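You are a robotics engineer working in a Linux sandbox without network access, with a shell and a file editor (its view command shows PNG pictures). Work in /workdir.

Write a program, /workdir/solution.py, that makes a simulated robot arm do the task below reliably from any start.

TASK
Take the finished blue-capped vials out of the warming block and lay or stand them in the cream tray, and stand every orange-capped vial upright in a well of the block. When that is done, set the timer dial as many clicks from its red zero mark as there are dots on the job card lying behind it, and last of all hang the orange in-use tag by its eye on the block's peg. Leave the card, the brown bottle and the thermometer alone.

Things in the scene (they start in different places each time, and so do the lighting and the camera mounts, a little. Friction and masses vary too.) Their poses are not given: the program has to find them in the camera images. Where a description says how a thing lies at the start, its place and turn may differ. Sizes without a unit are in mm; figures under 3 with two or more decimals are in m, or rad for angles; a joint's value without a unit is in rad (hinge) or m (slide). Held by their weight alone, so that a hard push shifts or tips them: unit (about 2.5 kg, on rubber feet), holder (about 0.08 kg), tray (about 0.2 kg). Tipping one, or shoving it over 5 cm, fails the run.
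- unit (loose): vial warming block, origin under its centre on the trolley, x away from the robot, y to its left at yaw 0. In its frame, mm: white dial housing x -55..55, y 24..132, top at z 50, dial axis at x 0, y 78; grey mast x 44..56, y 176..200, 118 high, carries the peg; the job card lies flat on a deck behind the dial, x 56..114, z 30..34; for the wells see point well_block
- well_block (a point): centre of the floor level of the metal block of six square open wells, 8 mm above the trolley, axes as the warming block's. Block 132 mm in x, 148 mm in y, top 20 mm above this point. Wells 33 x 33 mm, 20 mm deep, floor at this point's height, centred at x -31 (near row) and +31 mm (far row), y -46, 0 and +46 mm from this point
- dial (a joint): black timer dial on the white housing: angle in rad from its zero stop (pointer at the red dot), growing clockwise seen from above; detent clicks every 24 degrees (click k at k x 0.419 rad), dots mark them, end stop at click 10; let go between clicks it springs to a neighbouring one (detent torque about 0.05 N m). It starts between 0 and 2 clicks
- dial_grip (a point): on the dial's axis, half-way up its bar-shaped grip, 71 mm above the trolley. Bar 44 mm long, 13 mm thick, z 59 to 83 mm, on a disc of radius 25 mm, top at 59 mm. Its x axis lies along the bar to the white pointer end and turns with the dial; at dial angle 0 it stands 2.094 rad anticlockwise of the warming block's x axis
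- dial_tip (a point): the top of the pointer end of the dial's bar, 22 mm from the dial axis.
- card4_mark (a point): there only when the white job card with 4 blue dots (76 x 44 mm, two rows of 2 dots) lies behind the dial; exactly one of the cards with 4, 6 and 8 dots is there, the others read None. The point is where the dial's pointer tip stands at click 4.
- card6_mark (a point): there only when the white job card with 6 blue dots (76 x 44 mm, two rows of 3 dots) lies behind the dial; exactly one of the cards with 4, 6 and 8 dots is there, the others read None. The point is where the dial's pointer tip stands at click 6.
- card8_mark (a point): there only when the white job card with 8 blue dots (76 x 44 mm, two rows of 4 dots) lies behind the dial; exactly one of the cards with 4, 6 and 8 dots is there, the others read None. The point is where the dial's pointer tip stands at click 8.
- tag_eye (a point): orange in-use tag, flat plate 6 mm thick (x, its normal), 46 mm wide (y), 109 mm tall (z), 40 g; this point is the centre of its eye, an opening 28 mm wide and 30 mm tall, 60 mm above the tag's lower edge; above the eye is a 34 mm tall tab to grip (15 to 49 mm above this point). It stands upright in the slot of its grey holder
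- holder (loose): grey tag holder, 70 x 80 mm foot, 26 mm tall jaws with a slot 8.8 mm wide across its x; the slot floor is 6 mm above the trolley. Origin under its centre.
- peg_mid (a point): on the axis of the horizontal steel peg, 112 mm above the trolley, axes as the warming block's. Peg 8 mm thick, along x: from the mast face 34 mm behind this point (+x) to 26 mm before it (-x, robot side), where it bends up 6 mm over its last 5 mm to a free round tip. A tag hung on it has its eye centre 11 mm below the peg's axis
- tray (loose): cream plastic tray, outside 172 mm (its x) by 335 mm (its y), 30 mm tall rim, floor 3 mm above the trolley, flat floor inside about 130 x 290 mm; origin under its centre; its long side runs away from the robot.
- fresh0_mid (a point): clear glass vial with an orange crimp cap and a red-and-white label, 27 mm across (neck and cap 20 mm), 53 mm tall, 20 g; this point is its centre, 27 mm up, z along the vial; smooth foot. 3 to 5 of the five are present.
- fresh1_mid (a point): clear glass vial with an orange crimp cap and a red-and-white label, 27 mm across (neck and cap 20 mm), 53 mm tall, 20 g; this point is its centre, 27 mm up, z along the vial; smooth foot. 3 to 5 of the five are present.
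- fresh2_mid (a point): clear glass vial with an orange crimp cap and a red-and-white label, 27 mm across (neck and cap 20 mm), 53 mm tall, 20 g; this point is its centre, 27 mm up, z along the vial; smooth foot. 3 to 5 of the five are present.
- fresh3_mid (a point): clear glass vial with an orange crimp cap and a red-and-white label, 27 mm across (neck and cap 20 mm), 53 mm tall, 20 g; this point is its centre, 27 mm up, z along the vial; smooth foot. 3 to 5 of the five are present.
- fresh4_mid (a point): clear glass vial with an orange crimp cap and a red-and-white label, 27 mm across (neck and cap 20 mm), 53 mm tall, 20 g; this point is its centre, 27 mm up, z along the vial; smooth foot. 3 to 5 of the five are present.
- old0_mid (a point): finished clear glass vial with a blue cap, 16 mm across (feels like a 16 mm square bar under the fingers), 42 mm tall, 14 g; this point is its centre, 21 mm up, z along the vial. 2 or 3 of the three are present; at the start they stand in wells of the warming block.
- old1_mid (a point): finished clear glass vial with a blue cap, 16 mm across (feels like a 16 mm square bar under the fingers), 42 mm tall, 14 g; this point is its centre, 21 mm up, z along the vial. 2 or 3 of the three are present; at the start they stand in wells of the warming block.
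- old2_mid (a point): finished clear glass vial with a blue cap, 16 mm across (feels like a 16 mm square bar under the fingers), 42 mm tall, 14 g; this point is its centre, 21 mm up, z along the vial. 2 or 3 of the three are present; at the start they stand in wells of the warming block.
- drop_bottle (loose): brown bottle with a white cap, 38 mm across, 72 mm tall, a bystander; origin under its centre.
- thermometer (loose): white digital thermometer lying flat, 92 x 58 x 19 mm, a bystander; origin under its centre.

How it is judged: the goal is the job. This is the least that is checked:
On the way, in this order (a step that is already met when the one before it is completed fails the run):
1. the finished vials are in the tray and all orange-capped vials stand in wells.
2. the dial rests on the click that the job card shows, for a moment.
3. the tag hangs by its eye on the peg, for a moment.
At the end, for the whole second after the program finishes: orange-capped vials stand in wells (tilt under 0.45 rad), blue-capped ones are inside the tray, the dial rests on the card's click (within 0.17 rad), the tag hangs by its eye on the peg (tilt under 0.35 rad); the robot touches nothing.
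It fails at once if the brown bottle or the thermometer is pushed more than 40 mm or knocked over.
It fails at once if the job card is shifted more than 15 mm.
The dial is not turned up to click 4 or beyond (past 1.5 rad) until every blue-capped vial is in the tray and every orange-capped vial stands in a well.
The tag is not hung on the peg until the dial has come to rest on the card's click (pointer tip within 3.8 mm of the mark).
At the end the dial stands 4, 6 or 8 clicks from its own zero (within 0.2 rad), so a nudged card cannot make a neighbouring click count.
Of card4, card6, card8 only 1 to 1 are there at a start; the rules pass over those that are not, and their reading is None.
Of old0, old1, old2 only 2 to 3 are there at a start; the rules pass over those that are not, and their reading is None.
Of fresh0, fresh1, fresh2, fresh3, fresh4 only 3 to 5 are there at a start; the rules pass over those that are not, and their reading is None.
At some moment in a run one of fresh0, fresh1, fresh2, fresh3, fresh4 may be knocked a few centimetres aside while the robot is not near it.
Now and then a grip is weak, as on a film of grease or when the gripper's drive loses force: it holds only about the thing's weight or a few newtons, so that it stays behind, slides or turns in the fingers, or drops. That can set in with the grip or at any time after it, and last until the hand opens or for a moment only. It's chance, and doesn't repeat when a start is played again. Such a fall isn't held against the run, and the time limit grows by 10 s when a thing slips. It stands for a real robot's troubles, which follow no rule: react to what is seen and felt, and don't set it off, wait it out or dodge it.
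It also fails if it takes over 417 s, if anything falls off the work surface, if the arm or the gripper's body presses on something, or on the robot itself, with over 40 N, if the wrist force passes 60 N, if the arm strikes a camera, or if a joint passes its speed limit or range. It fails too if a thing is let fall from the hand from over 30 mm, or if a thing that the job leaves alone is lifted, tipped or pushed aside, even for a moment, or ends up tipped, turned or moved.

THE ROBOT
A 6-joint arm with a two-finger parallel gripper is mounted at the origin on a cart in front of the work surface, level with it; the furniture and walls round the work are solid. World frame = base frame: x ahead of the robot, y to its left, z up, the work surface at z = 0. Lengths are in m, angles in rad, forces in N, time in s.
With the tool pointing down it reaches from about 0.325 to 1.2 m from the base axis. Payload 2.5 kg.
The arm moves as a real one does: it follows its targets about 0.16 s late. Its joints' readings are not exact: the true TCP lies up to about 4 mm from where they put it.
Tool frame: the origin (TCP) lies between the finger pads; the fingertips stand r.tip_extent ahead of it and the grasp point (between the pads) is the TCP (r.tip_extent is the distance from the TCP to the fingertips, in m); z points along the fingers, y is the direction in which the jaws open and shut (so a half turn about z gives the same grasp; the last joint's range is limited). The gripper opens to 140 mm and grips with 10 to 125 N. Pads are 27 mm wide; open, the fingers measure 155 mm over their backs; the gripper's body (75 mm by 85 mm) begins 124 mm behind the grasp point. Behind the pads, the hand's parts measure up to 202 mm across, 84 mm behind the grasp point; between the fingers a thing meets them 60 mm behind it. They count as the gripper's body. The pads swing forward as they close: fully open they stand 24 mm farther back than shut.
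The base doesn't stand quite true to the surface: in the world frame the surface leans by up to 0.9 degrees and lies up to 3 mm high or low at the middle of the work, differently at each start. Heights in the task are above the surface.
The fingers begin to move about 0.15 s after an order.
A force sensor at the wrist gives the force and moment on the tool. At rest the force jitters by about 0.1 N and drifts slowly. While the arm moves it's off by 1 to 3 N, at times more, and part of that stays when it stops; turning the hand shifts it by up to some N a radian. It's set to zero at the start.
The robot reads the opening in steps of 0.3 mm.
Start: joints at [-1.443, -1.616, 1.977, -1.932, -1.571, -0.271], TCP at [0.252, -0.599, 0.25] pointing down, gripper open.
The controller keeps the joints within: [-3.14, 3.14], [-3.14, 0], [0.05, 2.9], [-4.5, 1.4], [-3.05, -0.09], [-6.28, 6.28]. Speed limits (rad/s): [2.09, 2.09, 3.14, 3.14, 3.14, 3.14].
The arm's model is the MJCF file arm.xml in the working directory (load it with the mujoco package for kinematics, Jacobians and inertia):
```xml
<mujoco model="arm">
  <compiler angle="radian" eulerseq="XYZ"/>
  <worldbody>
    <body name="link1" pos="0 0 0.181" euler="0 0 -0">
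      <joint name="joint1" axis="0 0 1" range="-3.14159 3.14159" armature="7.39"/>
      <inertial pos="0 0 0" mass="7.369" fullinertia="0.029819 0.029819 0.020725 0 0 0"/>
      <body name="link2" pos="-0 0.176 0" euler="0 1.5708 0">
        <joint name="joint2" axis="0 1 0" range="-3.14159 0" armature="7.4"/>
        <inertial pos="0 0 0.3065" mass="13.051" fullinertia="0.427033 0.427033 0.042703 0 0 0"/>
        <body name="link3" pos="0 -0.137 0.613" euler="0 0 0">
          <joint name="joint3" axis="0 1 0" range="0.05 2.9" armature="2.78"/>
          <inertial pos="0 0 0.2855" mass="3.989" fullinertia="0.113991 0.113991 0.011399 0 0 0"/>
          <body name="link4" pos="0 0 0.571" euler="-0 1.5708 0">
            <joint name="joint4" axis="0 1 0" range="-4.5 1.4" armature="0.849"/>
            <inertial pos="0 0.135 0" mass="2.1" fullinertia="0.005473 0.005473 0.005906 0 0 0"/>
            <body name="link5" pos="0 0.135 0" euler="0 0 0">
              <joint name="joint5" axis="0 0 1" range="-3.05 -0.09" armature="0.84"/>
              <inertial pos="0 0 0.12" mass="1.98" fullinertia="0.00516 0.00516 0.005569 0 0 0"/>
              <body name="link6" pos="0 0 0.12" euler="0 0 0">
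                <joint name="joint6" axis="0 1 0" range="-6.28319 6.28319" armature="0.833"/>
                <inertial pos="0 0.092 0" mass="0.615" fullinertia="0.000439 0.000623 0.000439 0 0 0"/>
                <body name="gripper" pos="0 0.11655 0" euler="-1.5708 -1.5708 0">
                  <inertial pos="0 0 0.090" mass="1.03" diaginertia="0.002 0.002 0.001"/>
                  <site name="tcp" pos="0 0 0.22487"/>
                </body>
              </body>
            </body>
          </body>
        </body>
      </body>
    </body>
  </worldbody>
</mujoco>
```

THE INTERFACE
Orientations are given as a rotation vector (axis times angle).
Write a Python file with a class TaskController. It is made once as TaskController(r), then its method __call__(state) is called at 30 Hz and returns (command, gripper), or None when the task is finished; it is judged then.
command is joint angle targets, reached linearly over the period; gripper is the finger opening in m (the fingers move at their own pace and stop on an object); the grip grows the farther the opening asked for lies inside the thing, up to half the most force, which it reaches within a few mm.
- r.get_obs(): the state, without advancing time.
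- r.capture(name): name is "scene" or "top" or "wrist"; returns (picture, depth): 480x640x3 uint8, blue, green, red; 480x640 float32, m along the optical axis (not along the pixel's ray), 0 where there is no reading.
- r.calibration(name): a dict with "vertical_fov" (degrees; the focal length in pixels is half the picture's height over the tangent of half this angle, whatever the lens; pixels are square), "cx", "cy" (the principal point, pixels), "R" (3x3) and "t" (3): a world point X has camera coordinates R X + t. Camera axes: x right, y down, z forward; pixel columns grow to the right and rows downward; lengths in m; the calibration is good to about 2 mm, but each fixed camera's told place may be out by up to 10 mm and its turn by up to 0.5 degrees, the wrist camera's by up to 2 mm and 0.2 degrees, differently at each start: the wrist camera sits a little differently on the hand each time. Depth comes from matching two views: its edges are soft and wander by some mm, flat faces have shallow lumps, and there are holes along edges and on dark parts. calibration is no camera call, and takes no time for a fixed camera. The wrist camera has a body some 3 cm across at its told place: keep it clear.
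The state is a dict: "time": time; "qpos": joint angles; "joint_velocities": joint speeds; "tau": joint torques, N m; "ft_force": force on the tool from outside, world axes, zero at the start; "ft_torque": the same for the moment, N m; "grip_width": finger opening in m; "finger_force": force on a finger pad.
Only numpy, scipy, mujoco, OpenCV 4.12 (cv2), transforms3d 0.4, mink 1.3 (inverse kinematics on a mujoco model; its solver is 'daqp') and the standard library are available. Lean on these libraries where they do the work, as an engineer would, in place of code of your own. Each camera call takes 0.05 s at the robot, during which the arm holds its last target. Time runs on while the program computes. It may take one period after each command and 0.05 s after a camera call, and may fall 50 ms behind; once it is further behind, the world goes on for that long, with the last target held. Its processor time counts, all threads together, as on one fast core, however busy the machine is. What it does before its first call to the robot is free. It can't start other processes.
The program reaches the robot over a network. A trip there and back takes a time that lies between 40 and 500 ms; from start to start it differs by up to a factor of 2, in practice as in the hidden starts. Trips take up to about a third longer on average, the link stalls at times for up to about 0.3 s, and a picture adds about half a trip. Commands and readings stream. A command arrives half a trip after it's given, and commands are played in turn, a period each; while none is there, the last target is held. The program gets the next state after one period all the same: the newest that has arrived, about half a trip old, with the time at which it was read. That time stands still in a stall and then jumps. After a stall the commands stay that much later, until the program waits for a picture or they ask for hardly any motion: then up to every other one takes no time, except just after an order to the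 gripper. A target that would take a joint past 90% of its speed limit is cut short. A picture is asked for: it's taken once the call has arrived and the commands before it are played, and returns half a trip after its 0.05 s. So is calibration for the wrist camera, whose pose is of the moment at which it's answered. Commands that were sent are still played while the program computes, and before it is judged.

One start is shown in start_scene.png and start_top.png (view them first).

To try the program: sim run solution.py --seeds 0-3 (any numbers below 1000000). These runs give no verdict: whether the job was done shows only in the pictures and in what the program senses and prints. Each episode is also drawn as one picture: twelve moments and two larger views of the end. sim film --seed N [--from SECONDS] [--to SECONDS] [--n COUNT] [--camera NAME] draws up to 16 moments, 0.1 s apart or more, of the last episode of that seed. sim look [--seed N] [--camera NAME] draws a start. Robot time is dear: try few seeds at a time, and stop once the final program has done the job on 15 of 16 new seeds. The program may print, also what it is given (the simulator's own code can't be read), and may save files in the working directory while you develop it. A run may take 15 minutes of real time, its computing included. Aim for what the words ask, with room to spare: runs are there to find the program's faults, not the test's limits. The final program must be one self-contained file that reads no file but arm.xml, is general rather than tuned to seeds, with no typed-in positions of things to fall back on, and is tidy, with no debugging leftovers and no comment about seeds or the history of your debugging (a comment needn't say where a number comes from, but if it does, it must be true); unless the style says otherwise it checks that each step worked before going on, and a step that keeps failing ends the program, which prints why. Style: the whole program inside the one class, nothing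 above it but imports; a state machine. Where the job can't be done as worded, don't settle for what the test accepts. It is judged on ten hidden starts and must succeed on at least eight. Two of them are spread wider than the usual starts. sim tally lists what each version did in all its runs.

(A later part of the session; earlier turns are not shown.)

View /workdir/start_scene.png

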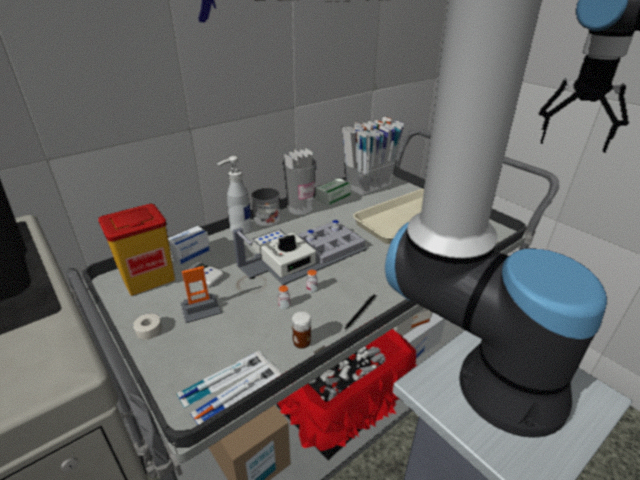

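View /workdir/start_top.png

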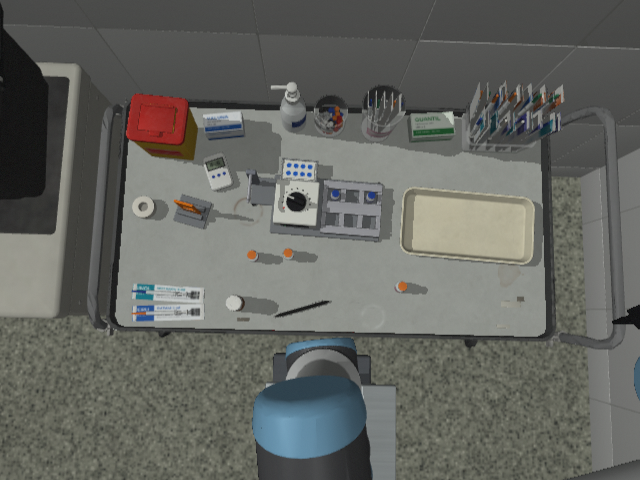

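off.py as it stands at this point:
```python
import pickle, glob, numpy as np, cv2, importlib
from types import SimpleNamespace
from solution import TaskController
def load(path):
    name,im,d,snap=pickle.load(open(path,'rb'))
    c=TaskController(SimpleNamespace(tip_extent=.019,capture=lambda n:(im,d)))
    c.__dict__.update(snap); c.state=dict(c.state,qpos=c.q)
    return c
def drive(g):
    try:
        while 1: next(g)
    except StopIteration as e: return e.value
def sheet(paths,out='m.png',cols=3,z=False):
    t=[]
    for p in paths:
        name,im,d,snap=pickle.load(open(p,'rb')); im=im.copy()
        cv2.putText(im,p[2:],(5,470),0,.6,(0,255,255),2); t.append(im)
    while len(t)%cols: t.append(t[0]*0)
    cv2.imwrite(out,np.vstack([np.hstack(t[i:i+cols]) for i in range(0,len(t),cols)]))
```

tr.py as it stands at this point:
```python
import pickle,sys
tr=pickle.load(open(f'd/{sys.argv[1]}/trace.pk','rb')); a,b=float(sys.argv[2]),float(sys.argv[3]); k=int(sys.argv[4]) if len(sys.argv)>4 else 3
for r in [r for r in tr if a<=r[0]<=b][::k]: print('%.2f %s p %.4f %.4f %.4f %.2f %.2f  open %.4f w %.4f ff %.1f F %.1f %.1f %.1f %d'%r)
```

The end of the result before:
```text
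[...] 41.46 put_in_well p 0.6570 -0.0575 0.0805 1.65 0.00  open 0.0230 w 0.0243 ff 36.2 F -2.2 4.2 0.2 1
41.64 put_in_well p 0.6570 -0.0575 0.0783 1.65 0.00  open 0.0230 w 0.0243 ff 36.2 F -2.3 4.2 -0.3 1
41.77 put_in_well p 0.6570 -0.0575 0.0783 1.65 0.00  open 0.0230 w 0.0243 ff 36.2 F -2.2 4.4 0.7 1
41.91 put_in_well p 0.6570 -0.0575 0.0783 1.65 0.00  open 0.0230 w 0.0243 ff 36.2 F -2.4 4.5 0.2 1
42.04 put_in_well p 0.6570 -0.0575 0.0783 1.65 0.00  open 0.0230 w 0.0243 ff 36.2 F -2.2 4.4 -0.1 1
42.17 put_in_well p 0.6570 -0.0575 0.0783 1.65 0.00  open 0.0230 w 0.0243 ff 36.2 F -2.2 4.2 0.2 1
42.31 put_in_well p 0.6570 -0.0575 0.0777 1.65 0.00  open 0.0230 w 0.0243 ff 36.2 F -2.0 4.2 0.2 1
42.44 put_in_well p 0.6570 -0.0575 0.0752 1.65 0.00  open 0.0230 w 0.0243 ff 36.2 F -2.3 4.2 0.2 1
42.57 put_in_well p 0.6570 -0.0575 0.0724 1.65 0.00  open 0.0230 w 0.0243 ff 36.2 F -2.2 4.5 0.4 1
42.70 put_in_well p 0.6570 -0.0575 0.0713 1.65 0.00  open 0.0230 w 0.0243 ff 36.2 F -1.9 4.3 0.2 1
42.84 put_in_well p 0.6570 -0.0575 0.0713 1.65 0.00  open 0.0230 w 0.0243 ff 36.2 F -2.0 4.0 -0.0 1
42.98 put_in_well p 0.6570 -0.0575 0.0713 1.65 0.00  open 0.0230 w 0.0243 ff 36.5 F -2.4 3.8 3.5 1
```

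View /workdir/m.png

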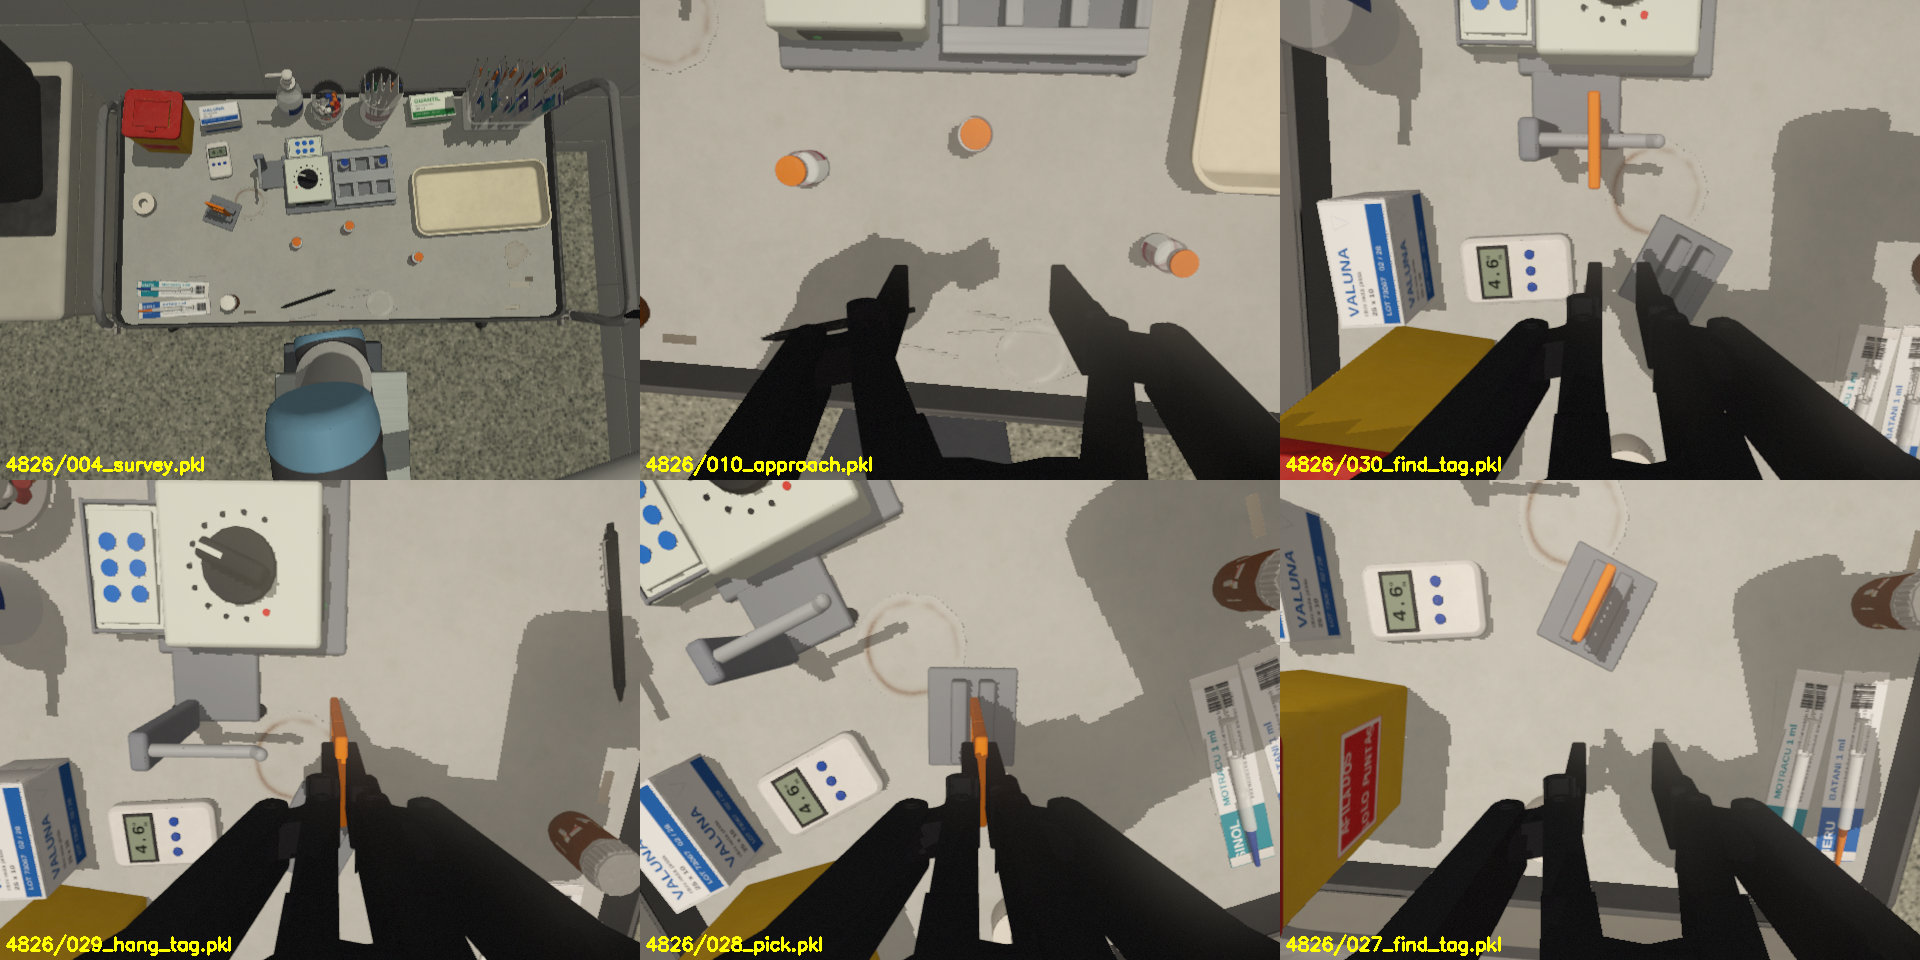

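```bash
cd /workdir; python -c "
from off import *
fs=sorted(glob.glob('d/4826/*.pkl')); sheet([fs[3],fs[9],fs[12],fs[22]],cols=2)
c=load(fs[9]); v=drive(c.wrist_view())
m=cv2.inRange(v.hsv,(95,50,20),(135,255,255))
for b in c.blobs(m,100): print(len(b[0]),np.mean(b,1),np.percentile(v.hsv[b],[10,50,90],axis=0).tolist())
for b in c.blobs(c.colour_mask(v,'blue'),100):
  xy=c.on_plane(v,b,.05); print(len(b[0]),2*np.sqrt(np.linalg.eigvalsh(np.cov(xy.T))))
"; python tr.py 4826 42.7 46 2; python tr.py 4826 100 109 6
```

View /workdir/m.png

```text
253 [ 26.98023715 125.86956522] [[108.0, 119.2, 186.0], [108.0, 156.0, 190.0], [109.0, 159.0, 191.0]]
248 [ 27.26209677 151.0766129 ] [[108.0, 121.30000000000003, 187.0], [108.0, 148.0, 191.0], [109.0, 150.0, 191.3]]
251 [ 27.63346614 176.29083665] [[108.0, 115.0, 188.0], [108.0, 141.0, 192.0], [109.0, 143.0, 193.0]]
585 [ 89.38119658 284.7042735 ] [[113.0, 110.80000000000001, 150.0], [113.0, 128.0, 159.0], [114.0, 131.0, 163.0]]
585 [ 97.76068376 420.81196581] [[113.0, 106.4, 148.4], [114.0, 121.0, 161.0], [114.0, 125.0, 163.0]]
219 [0.00527923 0.00534139]
217 [0.0051911  0.00538653]
211 [0.0051204  0.00531707]
129 [0.00440244 0.00638329]
42.70 put_in_well p 0.6570 -0.0575 0.0713 1.65 0.00  open 0.0230 w 0.0243 ff 36.2 F -1.9 4.3 0.2 1
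42.77 put_in_well p 0.6570 -0.0575 0.0713 1.65 0.00  open 0.0230 w 0.0243 ff 36.2 F -2.0 4.1 0.1 1
42.84 put_in_well p 0.6570 -0.0575 0.0713 1.65 0.00  open 0.0230 w 0.0243 ff 36.2 F -2.0 4.0 -0.0 1
42.91 put_in_well p 0.6570 -0.0575 0.0713 1.65 0.00  open 0.0230 w 0.0243 ff 36.3 F -2.3 4.0 0.7 1
42.98 put_in_well p 0.6570 -0.0575 0.0713 1.65 0.00  open 0.0230 w 0.0243 ff 36.5 F -2.4 3.8 3.5 1
43.03 put_in_well p 0.6570 -0.0575 0.0713 1.65 0.00  open 0.0230 w 0.0243 ff 36.3 F -1.8 2.4 0.4 1
43.10 put_in_well p 0.6570 -0.0575 0.0713 1.65 0.00  open 0.0230 w 0.0243 ff 36.3 F -2.3 2.6 0.2 1
43.18 put_in_well p 0.6570 -0.0575 0.0710 1.65 0.00  open 0.0230 w 0.0243 ff 36.3 F -2.1 2.6 0.4 1
43.24 put_in_well p 0.6570 -0.0575 0.0695 1.65 0.00  open 0.0230 w 0.0243 ff 36.3 F -2.2 2.5 0.4 1
43.29 put_in_well p 0.6570 -0.0575 0.0666 1.65 0.00  open 0.0230 w 0.0243 ff 36.3 F -2.2 2.6 0.4 1
43.38 put_in_well p 0.6570 -0.0575 0.0629 1.65 0.00  open 0.0230 w 0.0243 ff 36.3 F -2.1 2.4 0.4 1
43.44 put_in_well p 0.6570 -0.0575 0.0595 1.65 0.00  open 0.0230 w 0.0243 ff 36.3 F -2.3 2.6 0.5 1
43.51 put_in_well p 0.6570 -0.0575 0.0572 1.65 0.00  open 0.0230 w 0.0243 ff 36.3 F -2.3 2.6 0.9 1
43.58 put_in_well p 0.6570 -0.0575 0.0564 1.65 0.00  open 0.0230 w 0.0243 ff 36.3 F -2.3 2.2 1.0 1
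43.64 put_in_well p 0.6570 -0.0575 0.0563 1.65 0.00  open 0.0230 w 0.0243 ff 36.3 F -1.8 1.5 1.4 1
43.71 put_in_well p 0.6570 -0.0575 0.0563 1.65 0.00  open 0.0230 w 0.0243 ff 36.3 F -2.4 1.1 1.1 1
43.77 put_in_well p 0.6570 -0.0575 0.0563 1.65 0.00  open 0.0230 w 0.0243 ff 36.3 F -2.0 0.7 1.0 1
43.83 put_in_well p 0.6570 -0.0575 0.0563 1.65 0.00  open 0.0230 w 0.0243 ff 36.3 F -1.4 1.0 0.2 1
43.90 put_in_well p 0.6570 -0.0575 0.0563 1.65 0.00  open 0.0230 w 0.0243 ff 36.3 F -2.0 -0.0 0.3 1
43.98 put_in_well p 0.6570 -0.0575 0.0563 1.65 0.00  open 0.0230 w 0.0243 ff 36.3 F -1.8 0.3 0.6 1
44.04 put_in_well p 0.6570 -0.0575 0.0563 1.65 0.00  open 0.0230 w 0.0243 ff 36.3 F -2.1 0.5 0.8 1
44.11 put_in_well p 0.6570 -0.0575 0.0563 1.65 0.00  open 0.0230 w 0.0243 ff 36.3 F -2.0 0.4 0.9 1
44.17 put_in_well p 0.6570 -0.0575 0.0563 1.65 0.00  open 0.0230 w 0.0243 ff 36.3 F -2.0 0.4 0.8 1
44.24 put_in_well p 0.6570 -0.0575 0.0563 1.65 0.00  open 0.0230 w 0.0243 ff 36.3 F -2.1 0.4 1.0 1
44.31 put_in_well p 0.6570 -0.0575 0.0563 1.65 0.00  open 0.0230 w 0.0243 ff 36.3 F -2.0 0.4 0.8 1
44.36 put_in_well p 0.6570 -0.0575 0.0563 1.65 0.00  open 0.0230 w 0.0243 ff 36.3 F -2.0 0.3 0.9 1
44.44 put_in_well p 0.6570 -0.0575 0.0563 1.65 0.00  open 0.0230 w 0.0243 ff 36.3 F -2.0 0.3 0.9 1
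44.51 put_in_well p 0.6570 -0.0575 0.0563 1.65 0.00  open 0.0230 w 0.0243 ff 36.3 F -2.0 0.4 0.8 1
44.58 put_in_well p 0.6570 -0.0575 0.0563 1.65 0.00  open 0.0230 w 0.0243 ff 36.3 F -2.0 0.3 0.8 1
44.65 put_in_well p 0.6570 -0.0575 0.0563 1.65 0.00  open 0.0230 w 0.0243 ff 36.3 F -2.0 0.3 0.8 1
44.72 put_in_well p 0.6570 -0.0575 0.0563 1.65 0.00  open 0.0230 w 0.0243 ff 36.3 F -2.0 0.3 0.7 1
44.77 put_in_well p 0.6570 -0.0575 0.0563 1.65 0.00  open 0.0230 w 0.0243 ff 36.3 F -2.0 0.3 0.7 1
44.85 put_in_well p 0.6570 -0.0575 0.0563 1.65 0.00  open 0.0230 w 0.0243 ff 36.3 F -2.0 0.3 0.8 1
44.91 put_in_well p 0.6570 -0.0575 0.0563 1.65 0.00  open 0.0230 w 0.0243 ff 36.3 F -2.0 0.3 0.8 1
44.98 put_in_well p 0.6570 -0.0575 0.0563 1.65 0.00  open 0.0230 w 0.0243 ff 36.3 F -2.0 0.3 0.8 1
45.03 put_in_well p 0.6570 -0.0575 0.0563 1.65 0.00  open 0.0230 w 0.0243 ff 36.3 F -2.0 0.3 0.7 1
45.11 put_in_well p 0.6570 -0.0575 0.0563 1.65 0.00  open 0.0230 w 0.0243 ff 36.3 F -1.9 0.3 0.7 1
45.17 put_in_well p 0.6570 -0.0575 0.0563 1.65 0.00  open 0.0230 w 0.0243 ff 36.3 F -2.0 0.4 0.7 1
45.25 put_in_well p 0.6570 -0.0575 0.0563 1.65 0.00  open 0.0230 w 0.0243 ff 36.3 F -2.0 0.3 0.8 1
45.31 put_in_well p 0.6570 -0.0575 0.0563 1.65 0.00  open 0.0230 w 0.0243 ff 36.3 F -2.0 0.2 0.7 1
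45.38 put_in_well p 0.6570 -0.0575 0.0563 1.65 0.00  open 0.0230 w 0.0243 ff 36.3 F -2.0 0.3 0.8 1
45.42 put_in_well p 0.6570 -0.0575 0.0563 1.65 0.00  open 0.0230 w 0.0243 ff 36.3 F -2.0 0.3 0.7 1
45.48 put_in_well p 0.6570 -0.0575 0.0563 1.65 0.00  open 0.0230 w 0.0243 ff 36.3 F -2.0 0.4 0.8 1
45.57 put_in_well p 0.6570 -0.0575 0.0563 1.65 0.00  open 0.0230 w 0.0243 ff 36.3 F -2.0 0.3 0.7 1
45.64 put_in_well p 0.6570 -0.0575 0.0563 1.65 0.00  open 0.0383 w 0.0243 ff 36.3 F -1.9 0.3 0.6 0
45.69 put_in_well p 0.6570 -0.0575 0.0563 1.65 0.00  open 0.0383 w 0.0243 ff 36.3 F -2.0 0.3 0.8 0
45.77 put_in_well p 0.6570 -0.0575 0.0563 1.65 0.00  open 0.0383 w 0.0243 ff 36.3 F -2.0 0.4 0.8 0
45.84 put_in_well p 0.6570 -0.0575 0.0563 1.65 0.00  open 0.0383 w 0.0243 ff 36.3 F -2.0 0.2 0.7 0
45.89 put_in_well p 0.6570 -0.0575 0.0563 1.65 0.00  open 0.0383 w 0.0243 ff 36.3 F -2.1 0.3 0.7 0
45.97 put_in_well p 0.6570 -0.0575 0.0563 1.65 0.00  open 0.0383 w 0.0243 ff 36.3 F -1.9 0.4 0.8 0
100.03 set_dial p 0.6151 0.0740 0.1015 1.33 0.00  open 0.0350 w 0.0350 ff 0.0 F -0.7 4.6 0.2 0
100.22 set_dial p 0.6151 0.0740 0.0884 1.33 0.00  open 0.0350 w 0.0350 ff 0.0 F -0.5 4.3 0.7 0
100.42 set_dial p 0.6151 0.0740 0.0840 1.33 0.00  open 0.0350 w 0.0350 ff 0.0 F -1.6 4.0 0.2 0
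100.61 set_dial p 0.6151 0.0740 0.0840 1.33 0.00  open 0.0350 w 0.0350 ff 0.0 F -0.9 3.7 -0.6 0
100.82 set_dial p 0.6151 0.0740 0.0840 1.33 0.00  open 0.0350 w 0.0350 ff 0.0 F -1.2 4.2 0.1 0
101.02 set_dial p 0.6151 0.0740 0.0840 1.33 0.00  open 0.0090 w 0.0350 ff 0.0 F -1.4 4.3 0.4 0
101.23 set_dial p 0.6151 0.0740 0.0840 1.33 0.00  open 0.0090 w 0.0350 ff 0.0 F -1.4 4.4 0.6 0
101.42 set_dial p 0.6151 0.0740 0.0840 1.33 0.00  open 0.0090 w 0.0108 ff 45.2 F -4.1 4.5 5.7 0
101.62 set_dial p 0.6151 0.0740 0.0840 1.33 0.00  open 0.0090 w 0.0108 ff 45.3 F -3.4 4.4 4.9 0
101.83 set_dial p 0.6151 0.0740 0.0840 1.30 0.00  open 0.0090 w 0.0108 ff 45.3 F -3.4 4.4 4.9 0
102.03 set_dial p 0.6151 0.0740 0.0840 1.24 0.00  open 0.0090 w 0.0108 ff 45.3 F -3.3 4.5 4.9 0
102.22 set_dial p 0.6151 0.0740 0.0840 1.13 0.00  open 0.0090 w 0.0108 ff 45.3 F -3.5 4.5 4.4 0
102.43 set_dial p 0.6151 0.0740 0.0840 0.97 0.00  open 0.0090 w 0.0108 ff 45.2 F -2.5 4.5 4.2 0
102.62 set_dial p 0.6151 0.0740 0.0840 0.77 0.00  open 0.0090 w 0.0108 ff 45.2 F -2.4 3.6 3.5 0
102.80 set_dial p 0.6151 0.0740 0.0840 0.55 0.00  open 0.0090 w 0.0108 ff 45.2 F -0.8 4.8 3.5 0
103.02 set_dial p 0.6151 0.0740 0.0840 0.33 0.00  open 0.0090 w 0.0108 ff 45.1 F -0.9 4.0 1.9 0
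103.22 set_dial p 0.6151 0.0740 0.0840 0.12 0.00  open 0.0090 w 0.0108 ff 45.1 F 0.6 2.0 2.1 0
103.42 set_dial p 0.6151 0.0740 0.0840 -0.06 0.00  open 0.0090 w 0.0108 ff 45.1 F 1.5 2.0 1.1 0
103.62 set_dial p 0.6151 0.0740 0.0840 -0.20 0.00  open 0.0090 w 0.0108 ff 45.1 F 1.8 -0.4 2.0 0
103.82 set_dial p 0.6151 0.0740 0.0840 -0.29 0.00  open 0.0090 w 0.0108 ff 45.0 F 2.3 -0.4 1.4 0
104.03 set_dial p 0.6151 0.0740 0.0840 -0.33 0.00  open 0.0090 w 0.0108 ff 45.1 F 2.5 -1.6 0.8 0
104.20 set_dial p 0.6151 0.0740 0.0840 -0.34 0.00  open 0.0090 w 0.0108 ff 45.1 F 2.3 -0.9 1.2 0
104.43 set_dial p 0.6151 0.0740 0.0840 -0.34 0.00  open 0.0090 w 0.0108 ff 45.1 F 2.3 -1.9 1.3 0
104.62 set_dial p 0.6151 0.0740 0.0840 -0.34 0.00  open 0.0090 w 0.0108 ff 45.1 F 2.1 -1.9 1.1 0
104.83 set_dial p 0.6151 0.0740 0.0840 -0.34 0.00  open 0.0090 w 0.0108 ff 45.1 F 2.0 -2.0 1.0 0
105.03 set_dial p 0.6151 0.0740 0.0840 -0.34 0.00  open 0.0090 w 0.0108 ff 45.1 F 2.0 -2.1 1.1 0
105.22 set_dial p 0.6151 0.0740 0.0840 -0.34 0.00  open 0.0090 w 0.0108 ff 45.1 F 2.1 -1.9 1.1 0
105.42 set_dial p 0.6151 0.0740 0.0840 -0.34 0.00  open 0.0090 w 0.0108 ff 45.1 F 2.1 -2.0 1.2 0
105.62 set_dial p 0.6151 0.0740 0.0840 -0.34 0.00  open 0.0090 w 0.0108 ff 45.1 F 2.1 -2.0 1.1 0
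105.82 set_dial p 0.6151 0.0740 0.0840 -0.34 0.00  open 0.0090 w 0.0108 ff 45.1 F 2.0 -2.1 1.0 0
106.03 set_dial p 0.6151 0.0740 0.0840 -0.34 0.00  open 0.0090 w 0.0108 ff 45.1 F 2.0 -2.1 1.0 0
106.22 set_dial p 0.6151 0.0740 0.0840 -0.34 0.00  open 0.0090 w 0.0108 ff 45.1 F 2.1 -2.1 1.0 0
106.42 set_dial p 0.6151 0.0740 0.0840 -0.34 0.00  open 0.0248 w 0.0108 ff 45.1 F 2.0 -2.1 1.1 0
106.63 set_dial p 0.6151 0.0740 0.0840 -0.34 0.00  open 0.0248 w 0.0108 ff 45.1 F 2.0 -2.0 1.1 0
106.82 set_dial p 0.6151 0.0740 0.0840 -0.34 0.00  open 0.0248 w 0.0249 ff 0.0 F 0.9 1.7 0.2 0
107.03 set_dial p 0.6151 0.0740 0.1006 -0.34 0.00  open 0.0248 w 0.0249 ff 0.0 F 1.1 1.7 0.2 0
107.22 set_dial p 0.6151 0.0740 0.1240 -0.34 0.00  open 0.0248 w 0.0249 ff 0.0 F 1.0 1.8 -0.4 0
107.42 set_dial p 0.6151 0.0740 0.1465 -0.34 0.00  open 0.0350 w 0.0249 ff 0.0 F 0.9 0.7 -1.1 0
107.62 set_dial p 0.6150 0.0742 0.1570 -0.34 0.00  open 0.0350 w 0.0256 ff 0.0 F 1.3 2.1 -1.0 0
107.83 set_dial p 0.6134 0.0817 0.1573 -0.46 0.00  open 0.0350 w 0.0350 ff 0.0 F 0.0 2.0 1.6 0
108.03 set_dial p 0.6088 0.1025 0.1582 -0.78 0.00  open 0.0350 w 0.0350 ff 0.0 F 1.4 0.8 1.4 0
108.21 set_dial p 0.6032 0.1277 0.1592 -1.17 0.00  open 0.0350 w 0.0350 ff 0.0 F 1.1 -0.4 -1.5 0
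108.42 set_dial p 0.5994 0.1445 0.1599 -1.43 0.00  open 0.0350 w 0.0350 ff 0.0 F 1.4 -0.0 0.3 0
108.61 set_dial p 0.5986 0.1481 0.1600 -1.49 0.00  open 0.0350 w 0.0350 ff 0.0 F 2.2 -0.3 0.8 0
108.83 set_dial p 0.5986 0.1481 0.1600 -1.49 0.00  open 0.0350 w 0.0350 ff 0.0 F -0.1 -0.3 0.2 0
```

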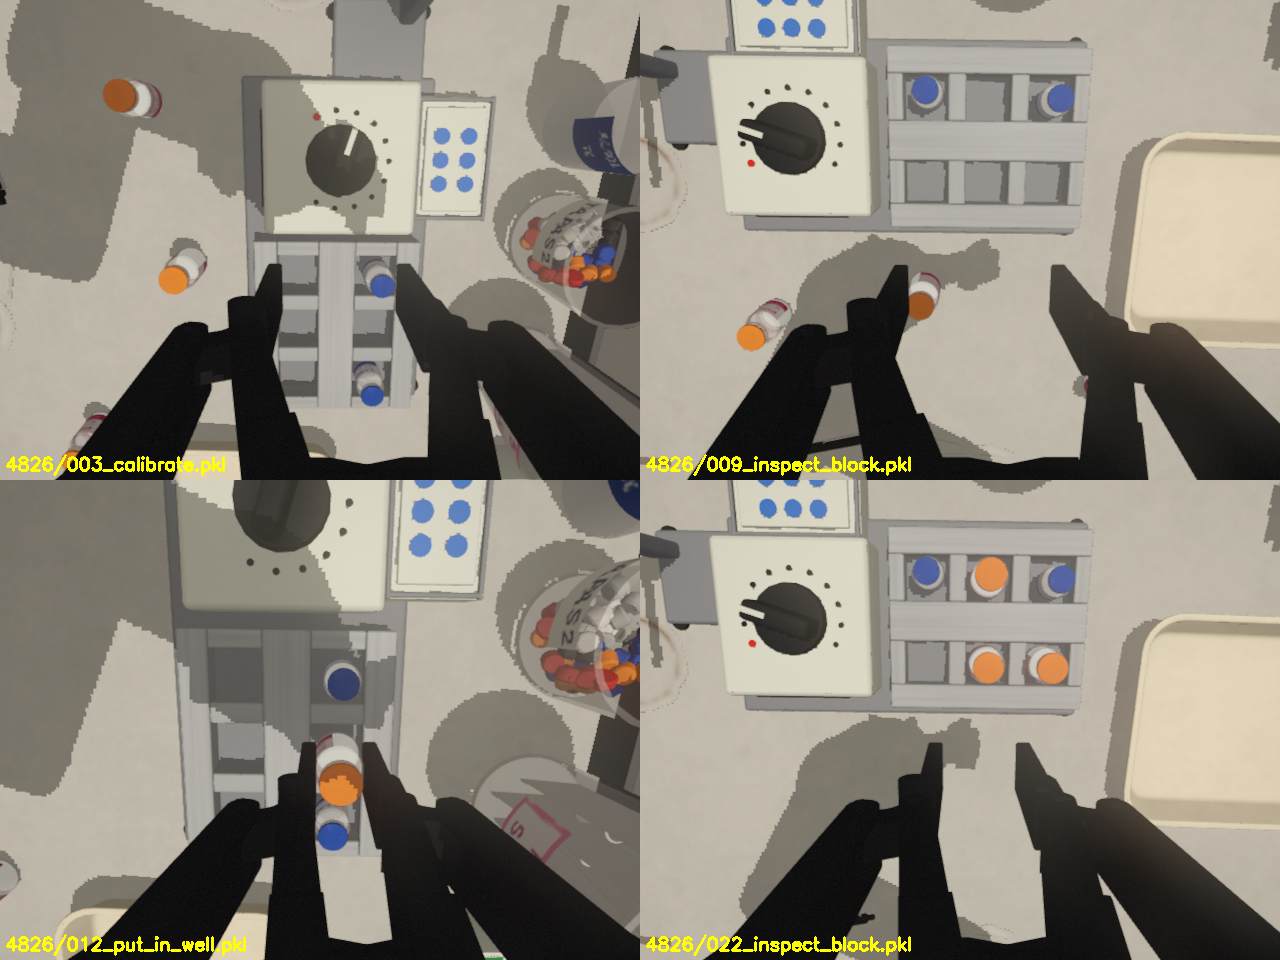

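```bash
cd /workdir; python - <<'E'
from off import *
tr=pickle.load(open('d/4826/trace.pk','rb'))
for r in [r for r in tr if r[1]=='put_in_well' and r[4]<.08 and r[2]>.57 and r[-1]][::6]: print('%.2f %s p %.4f %.4f %.4f %.2f %.2f  open %.4f w %.4f ff %.1f F %.1f %.1f %.1f %d'%r)
fs=sorted(glob.glob('d/4826/*.pkl'))
def ortho(c,v,h,x0,x1,y0,y1,s=.0002):
    X,Y=np.meshgrid(np.arange(x1,x0,-s),np.arange(y1,y0,-s),indexing='ij')
    P=np.dstack([c.from_frame(c.unit,np.dstack([X,Y])),np.full(X.shape,h)])
    C=(P-v.eye)@(v.axes@c.hand_eye[0])
    im=cv2.remap(v.image,(C[...,0]/C[...,2]*v.focal+c.wrist_lens['cx']).astype('f4'),(C[...,1]/C[...,2]*v.focal+c.wrist_lens['cy']).astype('f4'),cv2.INTER_CUBIC)
    for w in c.WELLS: cv2.rectangle(im,(round((y1-w[1]-.0165)/s),round((x1-w[0]-.0165)/s)),(round((y1-w[1]+.0165)/s),round((x1-w[0]+.0165)/s)),(0,0,255),1)
    return im
o=[]
for i in (9,12,22,21):
    c=load(fs[i]); v=drive(c.wrist_view(i in(12,21))); o.append(ortho(c,v,.028,-.07,.07,-.14,.02))
    if i==22:
        for cap in c.find_caps(v,'orange'):
            d=c.to_frame(c.unit,cap[:2])-c.WELLS; print(d[np.argmin(np.abs(d).sum(1))]*1e3,cap[2])
cv2.imwrite('m.png',np.vstack([np.hstack(o[:2]),np.hstack(o[2:])]))
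E
```

View /workdir/m.png

```text
41.46 put_in_well p 0.6570 -0.0575 0.0791 1.65 0.00  open 0.0230 w 0.0243 ff 36.2 F -2.2 4.2 0.2 1
41.73 put_in_well p 0.6570 -0.0575 0.0783 1.65 0.00  open 0.0230 w 0.0243 ff 36.2 F -2.4 4.4 0.4 1
41.94 put_in_well p 0.6570 -0.0575 0.0783 1.65 0.00  open 0.0230 w 0.0243 ff 36.2 F -2.1 4.5 -0.1 1
42.15 put_in_well p 0.6570 -0.0575 0.0783 1.65 0.00  open 0.0230 w 0.0243 ff 36.2 F -2.2 4.3 0.3 1
42.31 put_in_well p 0.6570 -0.0575 0.0772 1.65 0.00  open 0.0230 w 0.0243 ff 36.2 F -2.0 4.2 0.2 1
42.55 put_in_well p 0.6570 -0.0575 0.0730 1.65 0.00  open 0.0230 w 0.0243 ff 36.2 F -2.1 4.4 0.2 1
42.74 put_in_well p 0.6570 -0.0575 0.0713 1.65 0.00  open 0.0230 w 0.0243 ff 36.2 F -2.3 4.6 0.6 1
42.94 put_in_well p 0.6570 -0.0575 0.0713 1.65 0.00  open 0.0230 w 0.0243 ff 36.4 F -2.5 4.0 2.5 1
43.13 put_in_well p 0.6570 -0.0575 0.0713 1.65 0.00  open 0.0230 w 0.0243 ff 36.3 F -2.2 2.4 0.3 1
43.33 put_in_well p 0.6570 -0.0575 0.0648 1.65 0.00  open 0.0230 w 0.0243 ff 36.3 F -2.2 2.5 0.3 1
43.52 put_in_well p 0.6570 -0.0575 0.0566 1.65 0.00  open 0.0230 w 0.0243 ff 36.3 F -2.6 2.7 0.9 1
43.73 put_in_well p 0.6570 -0.0575 0.0563 1.65 0.00  open 0.0230 w 0.0243 ff 36.3 F -2.2 1.0 1.0 1
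43.95 put_in_well p 0.6570 -0.0575 0.0563 1.65 0.00  open 0.0230 w 0.0243 ff 36.3 F -1.6 0.2 0.8 1
44.14 put_in_well p 0.6570 -0.0575 0.0563 1.65 0.00  open 0.0230 w 0.0243 ff 36.3 F -2.0 0.3 0.8 1
44.33 put_in_well p 0.6570 -0.0575 0.0563 1.65 0.00  open 0.0230 w 0.0243 ff 36.3 F -2.0 0.4 0.8 1
44.54 put_in_well p 0.6570 -0.0575 0.0563 1.65 0.00  open 0.0230 w 0.0243 ff 36.3 F -2.1 0.4 0.8 1
44.75 put_in_well p 0.6570 -0.0575 0.0563 1.65 0.00  open 0.0230 w 0.0243 ff 36.3 F -2.1 0.4 0.8 1
44.93 put_in_well p 0.6570 -0.0575 0.0563 1.65 0.00  open 0.0230 w 0.0243 ff 36.3 F -1.9 0.3 0.7 1
45.13 put_in_well p 0.6570 -0.0575 0.0563 1.65 0.00  open 0.0230 w 0.0243 ff 36.3 F -2.0 0.3 0.8 1
45.34 put_in_well p 0.6570 -0.0575 0.0563 1.65 0.00  open 0.0230 w 0.0243 ff 36.3 F -2.0 0.3 0.8 1
45.51 put_in_well p 0.6570 -0.0575 0.0563 1.65 0.00  open 0.0230 w 0.0243 ff 36.3 F -2.0 0.4 0.7 1
63.83 put_in_well p 0.5991 -0.1087 0.0777 1.65 0.00  open 0.0230 w 0.0243 ff 30.6 F -1.7 4.9 -0.4 1
64.03 put_in_well p 0.5991 -0.1087 0.0762 1.65 0.00  open 0.0230 w 0.0243 ff 30.6 F -2.1 4.5 0.1 1
64.24 put_in_well p 0.5991 -0.1087 0.0761 1.65 0.00  open 0.0230 w 0.0243 ff 30.6 F -2.2 4.2 0.2 1
64.44 put_in_well p 0.5991 -0.1087 0.0761 1.65 0.00  open 0.0230 w 0.0243 ff 30.6 F -2.2 4.0 0.4 1
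64.63 put_in_well p 0.5991 -0.1087 0.0750 1.65 0.00  open 0.0230 w 0.0243 ff 30.6 F -2.0 4.1 0.4 1
64.85 put_in_well p 0.5991 -0.1087 0.0708 1.65 0.00  open 0.0230 w 0.0243 ff 30.6 F -2.3 4.1 0.8 1
65.05 put_in_well p 0.5991 -0.1087 0.0691 1.65 0.00  open 0.0230 w 0.0243 ff 30.6 F -2.3 4.0 0.3 1
65.22 put_in_well p 0.5991 -0.1087 0.0691 1.65 0.00  open 0.0230 w 0.0243 ff 30.6 F -2.1 4.1 -0.3 1
65.44 put_in_well p 0.5991 -0.1087 0.0691 1.65 0.00  open 0.0230 w 0.0243 ff 30.6 F -2.1 4.2 0.1 1
65.65 put_in_well p 0.5991 -0.1087 0.0636 1.65 0.00  open 0.0230 w 0.0243 ff 30.6 F -2.2 4.3 0.1 1
65.85 put_in_well p 0.5991 -0.1087 0.0545 1.65 0.00  open 0.0230 w 0.0243 ff 30.6 F -2.5 4.4 0.7 1
66.05 put_in_well p 0.5991 -0.1087 0.0541 1.65 0.00  open 0.0230 w 0.0243 ff 30.6 F -2.4 3.4 -0.0 1
66.25 put_in_well p 0.5991 -0.1087 0.0541 1.65 0.00  open 0.0230 w 0.0243 ff 30.6 F -2.3 4.4 -0.2 1
82.62 put_in_well p 0.5954 -0.0625 0.0768 1.65 0.00  open 0.0230 w 0.0246 ff 39.8 F -2.4 4.2 0.1 1
82.97 put_in_well p 0.5954 -0.0625 0.0759 1.65 0.00  open 0.0230 w 0.0246 ff 39.8 F -2.4 4.4 0.1 1
83.17 put_in_well p 0.5954 -0.0625 0.0759 1.65 0.00  open 0.0230 w 0.0246 ff 39.8 F -2.8 4.1 0.2 1
83.37 put_in_well p 0.5954 -0.0625 0.0759 1.65 0.00  open 0.0230 w 0.0246 ff 39.8 F -2.2 4.5 -0.2 1
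83.57 put_in_well p 0.5954 -0.0625 0.0757 1.65 0.00  open 0.0230 w 0.0246 ff 39.8 F -2.2 4.3 -0.0 1
83.75 put_in_well p 0.5954 -0.0625 0.0721 1.65 0.00  open 0.0230 w 0.0246 ff 39.8 F -2.2 4.3 -0.0 1
83.96 put_in_well p 0.5954 -0.0625 0.0690 1.65 0.00  open 0.0230 w 0.0246 ff 39.8 F -2.4 4.3 0.5 1
84.17 put_in_well p 0.5954 -0.0625 0.0689 1.65 0.00  open 0.0230 w 0.0246 ff 39.8 F -2.0 4.5 0.2 1
84.37 put_in_well p 0.5954 -0.0625 0.0689 1.65 0.00  open 0.0230 w 0.0246 ff 39.8 F -2.3 3.7 -0.2 1
84.57 put_in_well p 0.5954 -0.0625 0.0686 1.65 0.00  open 0.0230 w 0.0246 ff 39.8 F -2.1 3.9 0.1 1
84.75 put_in_well p 0.5954 -0.0625 0.0595 1.65 0.00  open 0.0230 w 0.0246 ff 39.8 F -2.2 3.9 0.1 1
84.97 put_in_well p 0.5954 -0.0625 0.0539 1.65 0.00  open 0.0230 w 0.0246 ff 39.8 F -1.7 3.8 0.2 1
85.16 put_in_well p 0.5954 -0.0625 0.0539 1.65 0.00  open 0.0230 w 0.0246 ff 39.8 F -2.7 3.1 -0.5 1
85.35 put_in_well p 0.5954 -0.0625 0.0539 1.65 0.00  open 0.0230 w 0.0246 ff 39.8 F -2.4 3.3 0.4 1
[-0.5465189  -1.35327854] 0.06168349087238312
[-0.30818957 -1.12641579] 0.06127433478832245
[-0.13024206  0.46499042] 0.06157228350639343
```

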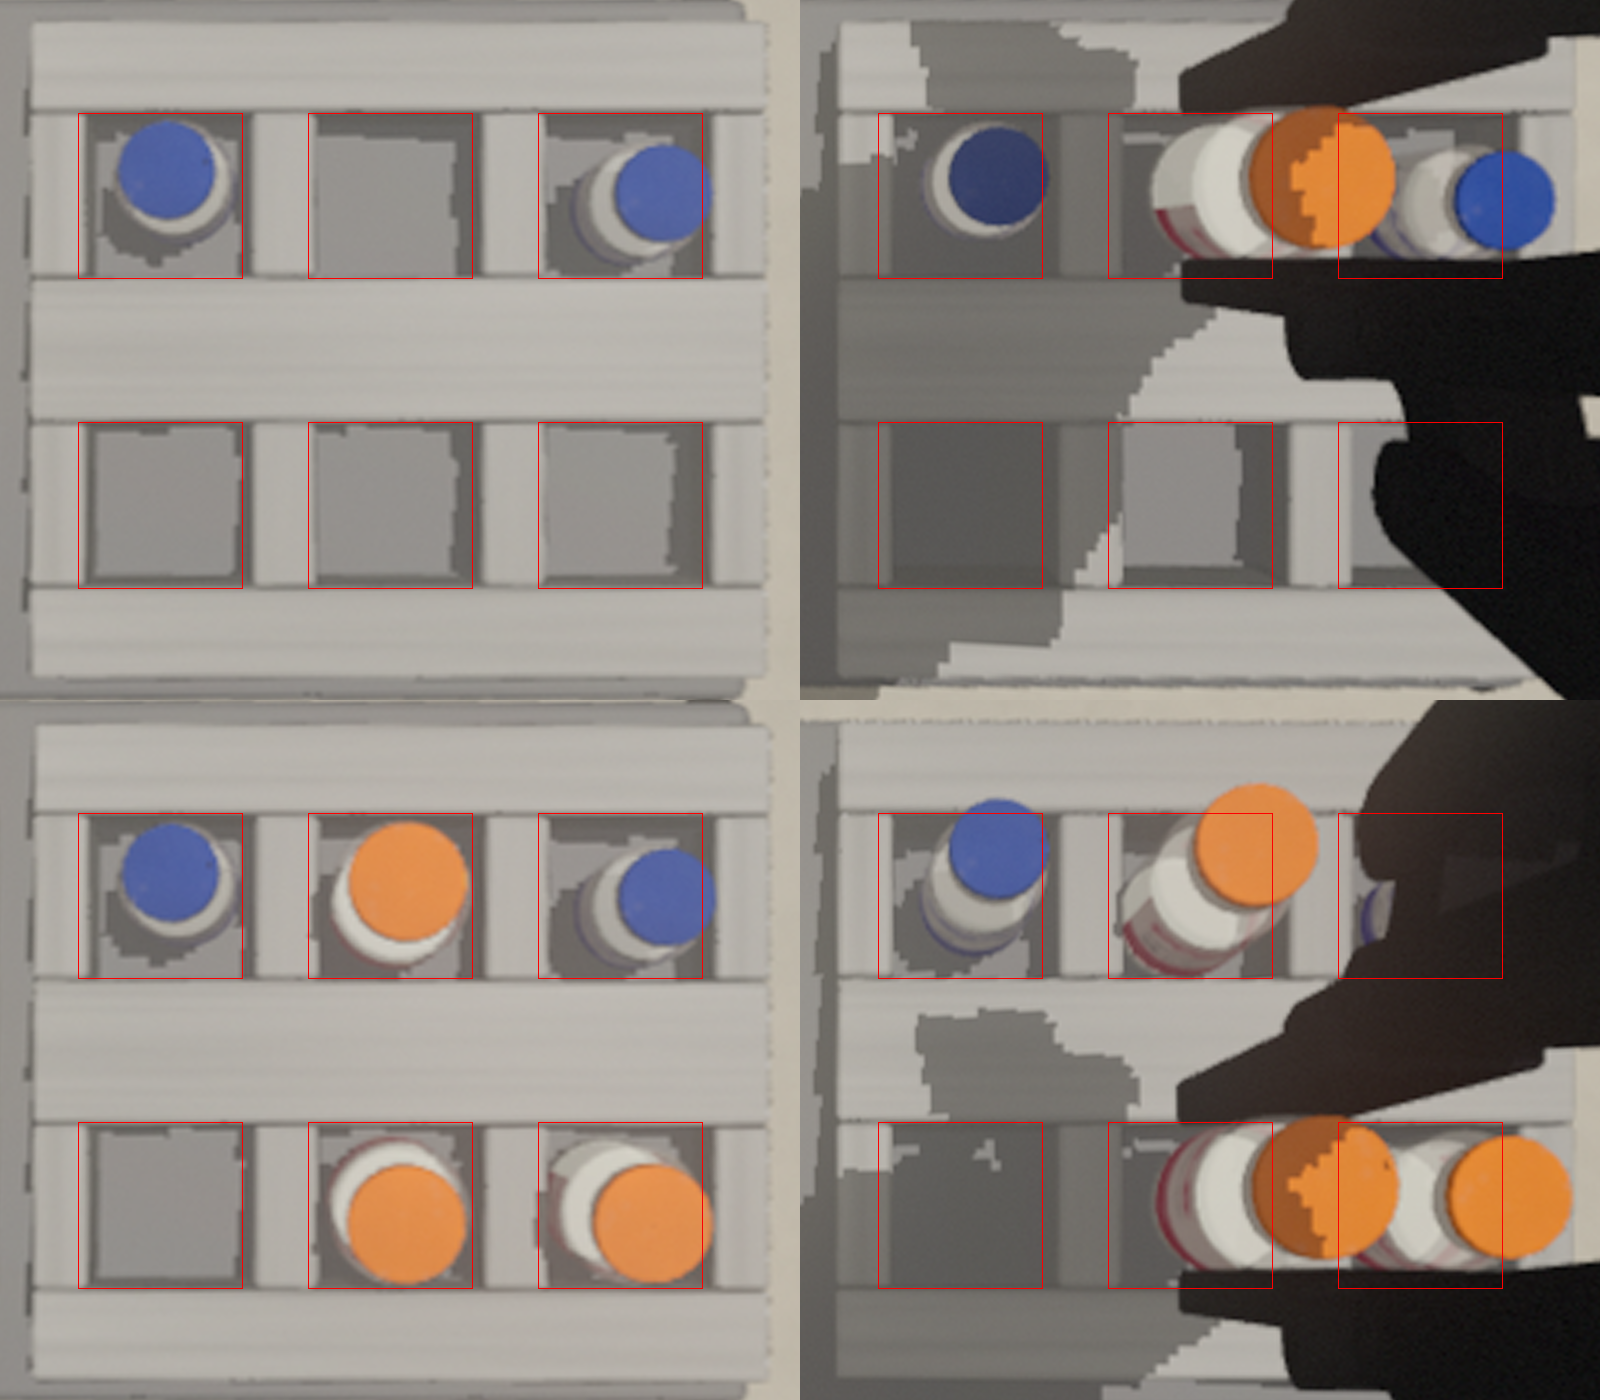

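```bash
cd /workdir; cat >> off.py <<'E'
def sample(c,v,xy,h):
    P=np.concatenate([c.from_frame(c.unit,xy),np.full(xy.shape[:-1]+(1,),h)],-1)
    C=(P-v.eye)@(v.axes@c.hand_eye[0])
    return cv2.remap(v.image[...,1].astype('f4'),(C[...,0]/C[...,2]*v.focal+c.wrist_lens['cx']).astype('f4'),(C[...,1]/C[...,2]*v.focal+c.wrist_lens['cy']).astype('f4'),cv2.INTER_CUBIC)
def welloff(c,v):
    out=[]; ds=np.arange(-.005,.005,.0001)
    for ax in (0,1):
        sc=np.zeros(len(ds))
        for w in c.WELLS:
            for sg in (-1,1):
                xy=np.zeros((len(ds),20,2)); xy[...,ax]=w[ax]+sg*.0165+ds[:,None]; xy[...,1-ax]=w[1-ax]+np.linspace(-.013,.013,20)
                g=sample(c,v,xy,.028); g=np.gradient(np.median(g,1))*sg; sc+=np.clip(g,0,4)
        out.append(ds[np.argmax(cv2.GaussianBlur(sc[:,None],(0,0),3))]*1e3)
    return np.round(out,1)
E
python - <<'E'
from off import *
for f in sorted(glob.glob('d/4826/*.pkl')):
    if 'block' in f or 'well' in f or 'dial' in f:
        c=load(f); v=drive(c.wrist_view('well' in f)); u=c.unit.copy()
        a=welloff(c,v)
        try: found,model=c.track_unit(v); r=np.linalg.norm(found[:,:2]-c.from_frame(c.unit,c.DIAL),axis=1).mean()
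        except Exception as e: r=0
        print(f,c.pose[3].round(2),a,'dial',((c.from_frame(c.unit,c.DIAL))*1e3).round(1),round(c.unit[2]*1e3,1),round(r*1e3,2))
E
```

```text
d/4826/009_inspect_block.pkl 0.08 [ 0.1 -1.6] dial [615.   74.7] 82.5 34.06
d/4826/012_put_in_well.pkl 1.65 [ 0.1 -2.9] dial [615.   74.7] 82.5 0.0
d/4826/013_inspect_block.pkl 0.08 [-0.2 -2.1] dial [615.   74.8] 82.8 34.02
d/4826/016_put_in_well.pkl 1.65 [ 0.2 -1.7] dial [615.   74.8] 82.8 0.0
d/4826/017_inspect_block.pkl 0.08 [-0.2 -2. ] dial [615.1  74.9] 83.4 34.06
d/4826/021_put_in_well.pkl 1.65 [-0.1 -3.1] dial [615.1  74.9] 83.4 0.0
d/4826/022_inspect_block.pkl 0.08 [-0.5 -2.2] dial [615.1  74.8] 83.7 34.02
d/4826/024_inspect_block.pkl 0.08 [-0.4 -1.9] dial [615.1  74.9] 83.6 34.02
d/4826/025_set_dial.pkl 1.65 [-0.4 -2.7] dial [615.1  74. ] 83.1 34.02
d/4826/026_set_dial.pkl -1.49 [-0.6 -1.3] dial [614.7  74.1] 81.4 34.01
```

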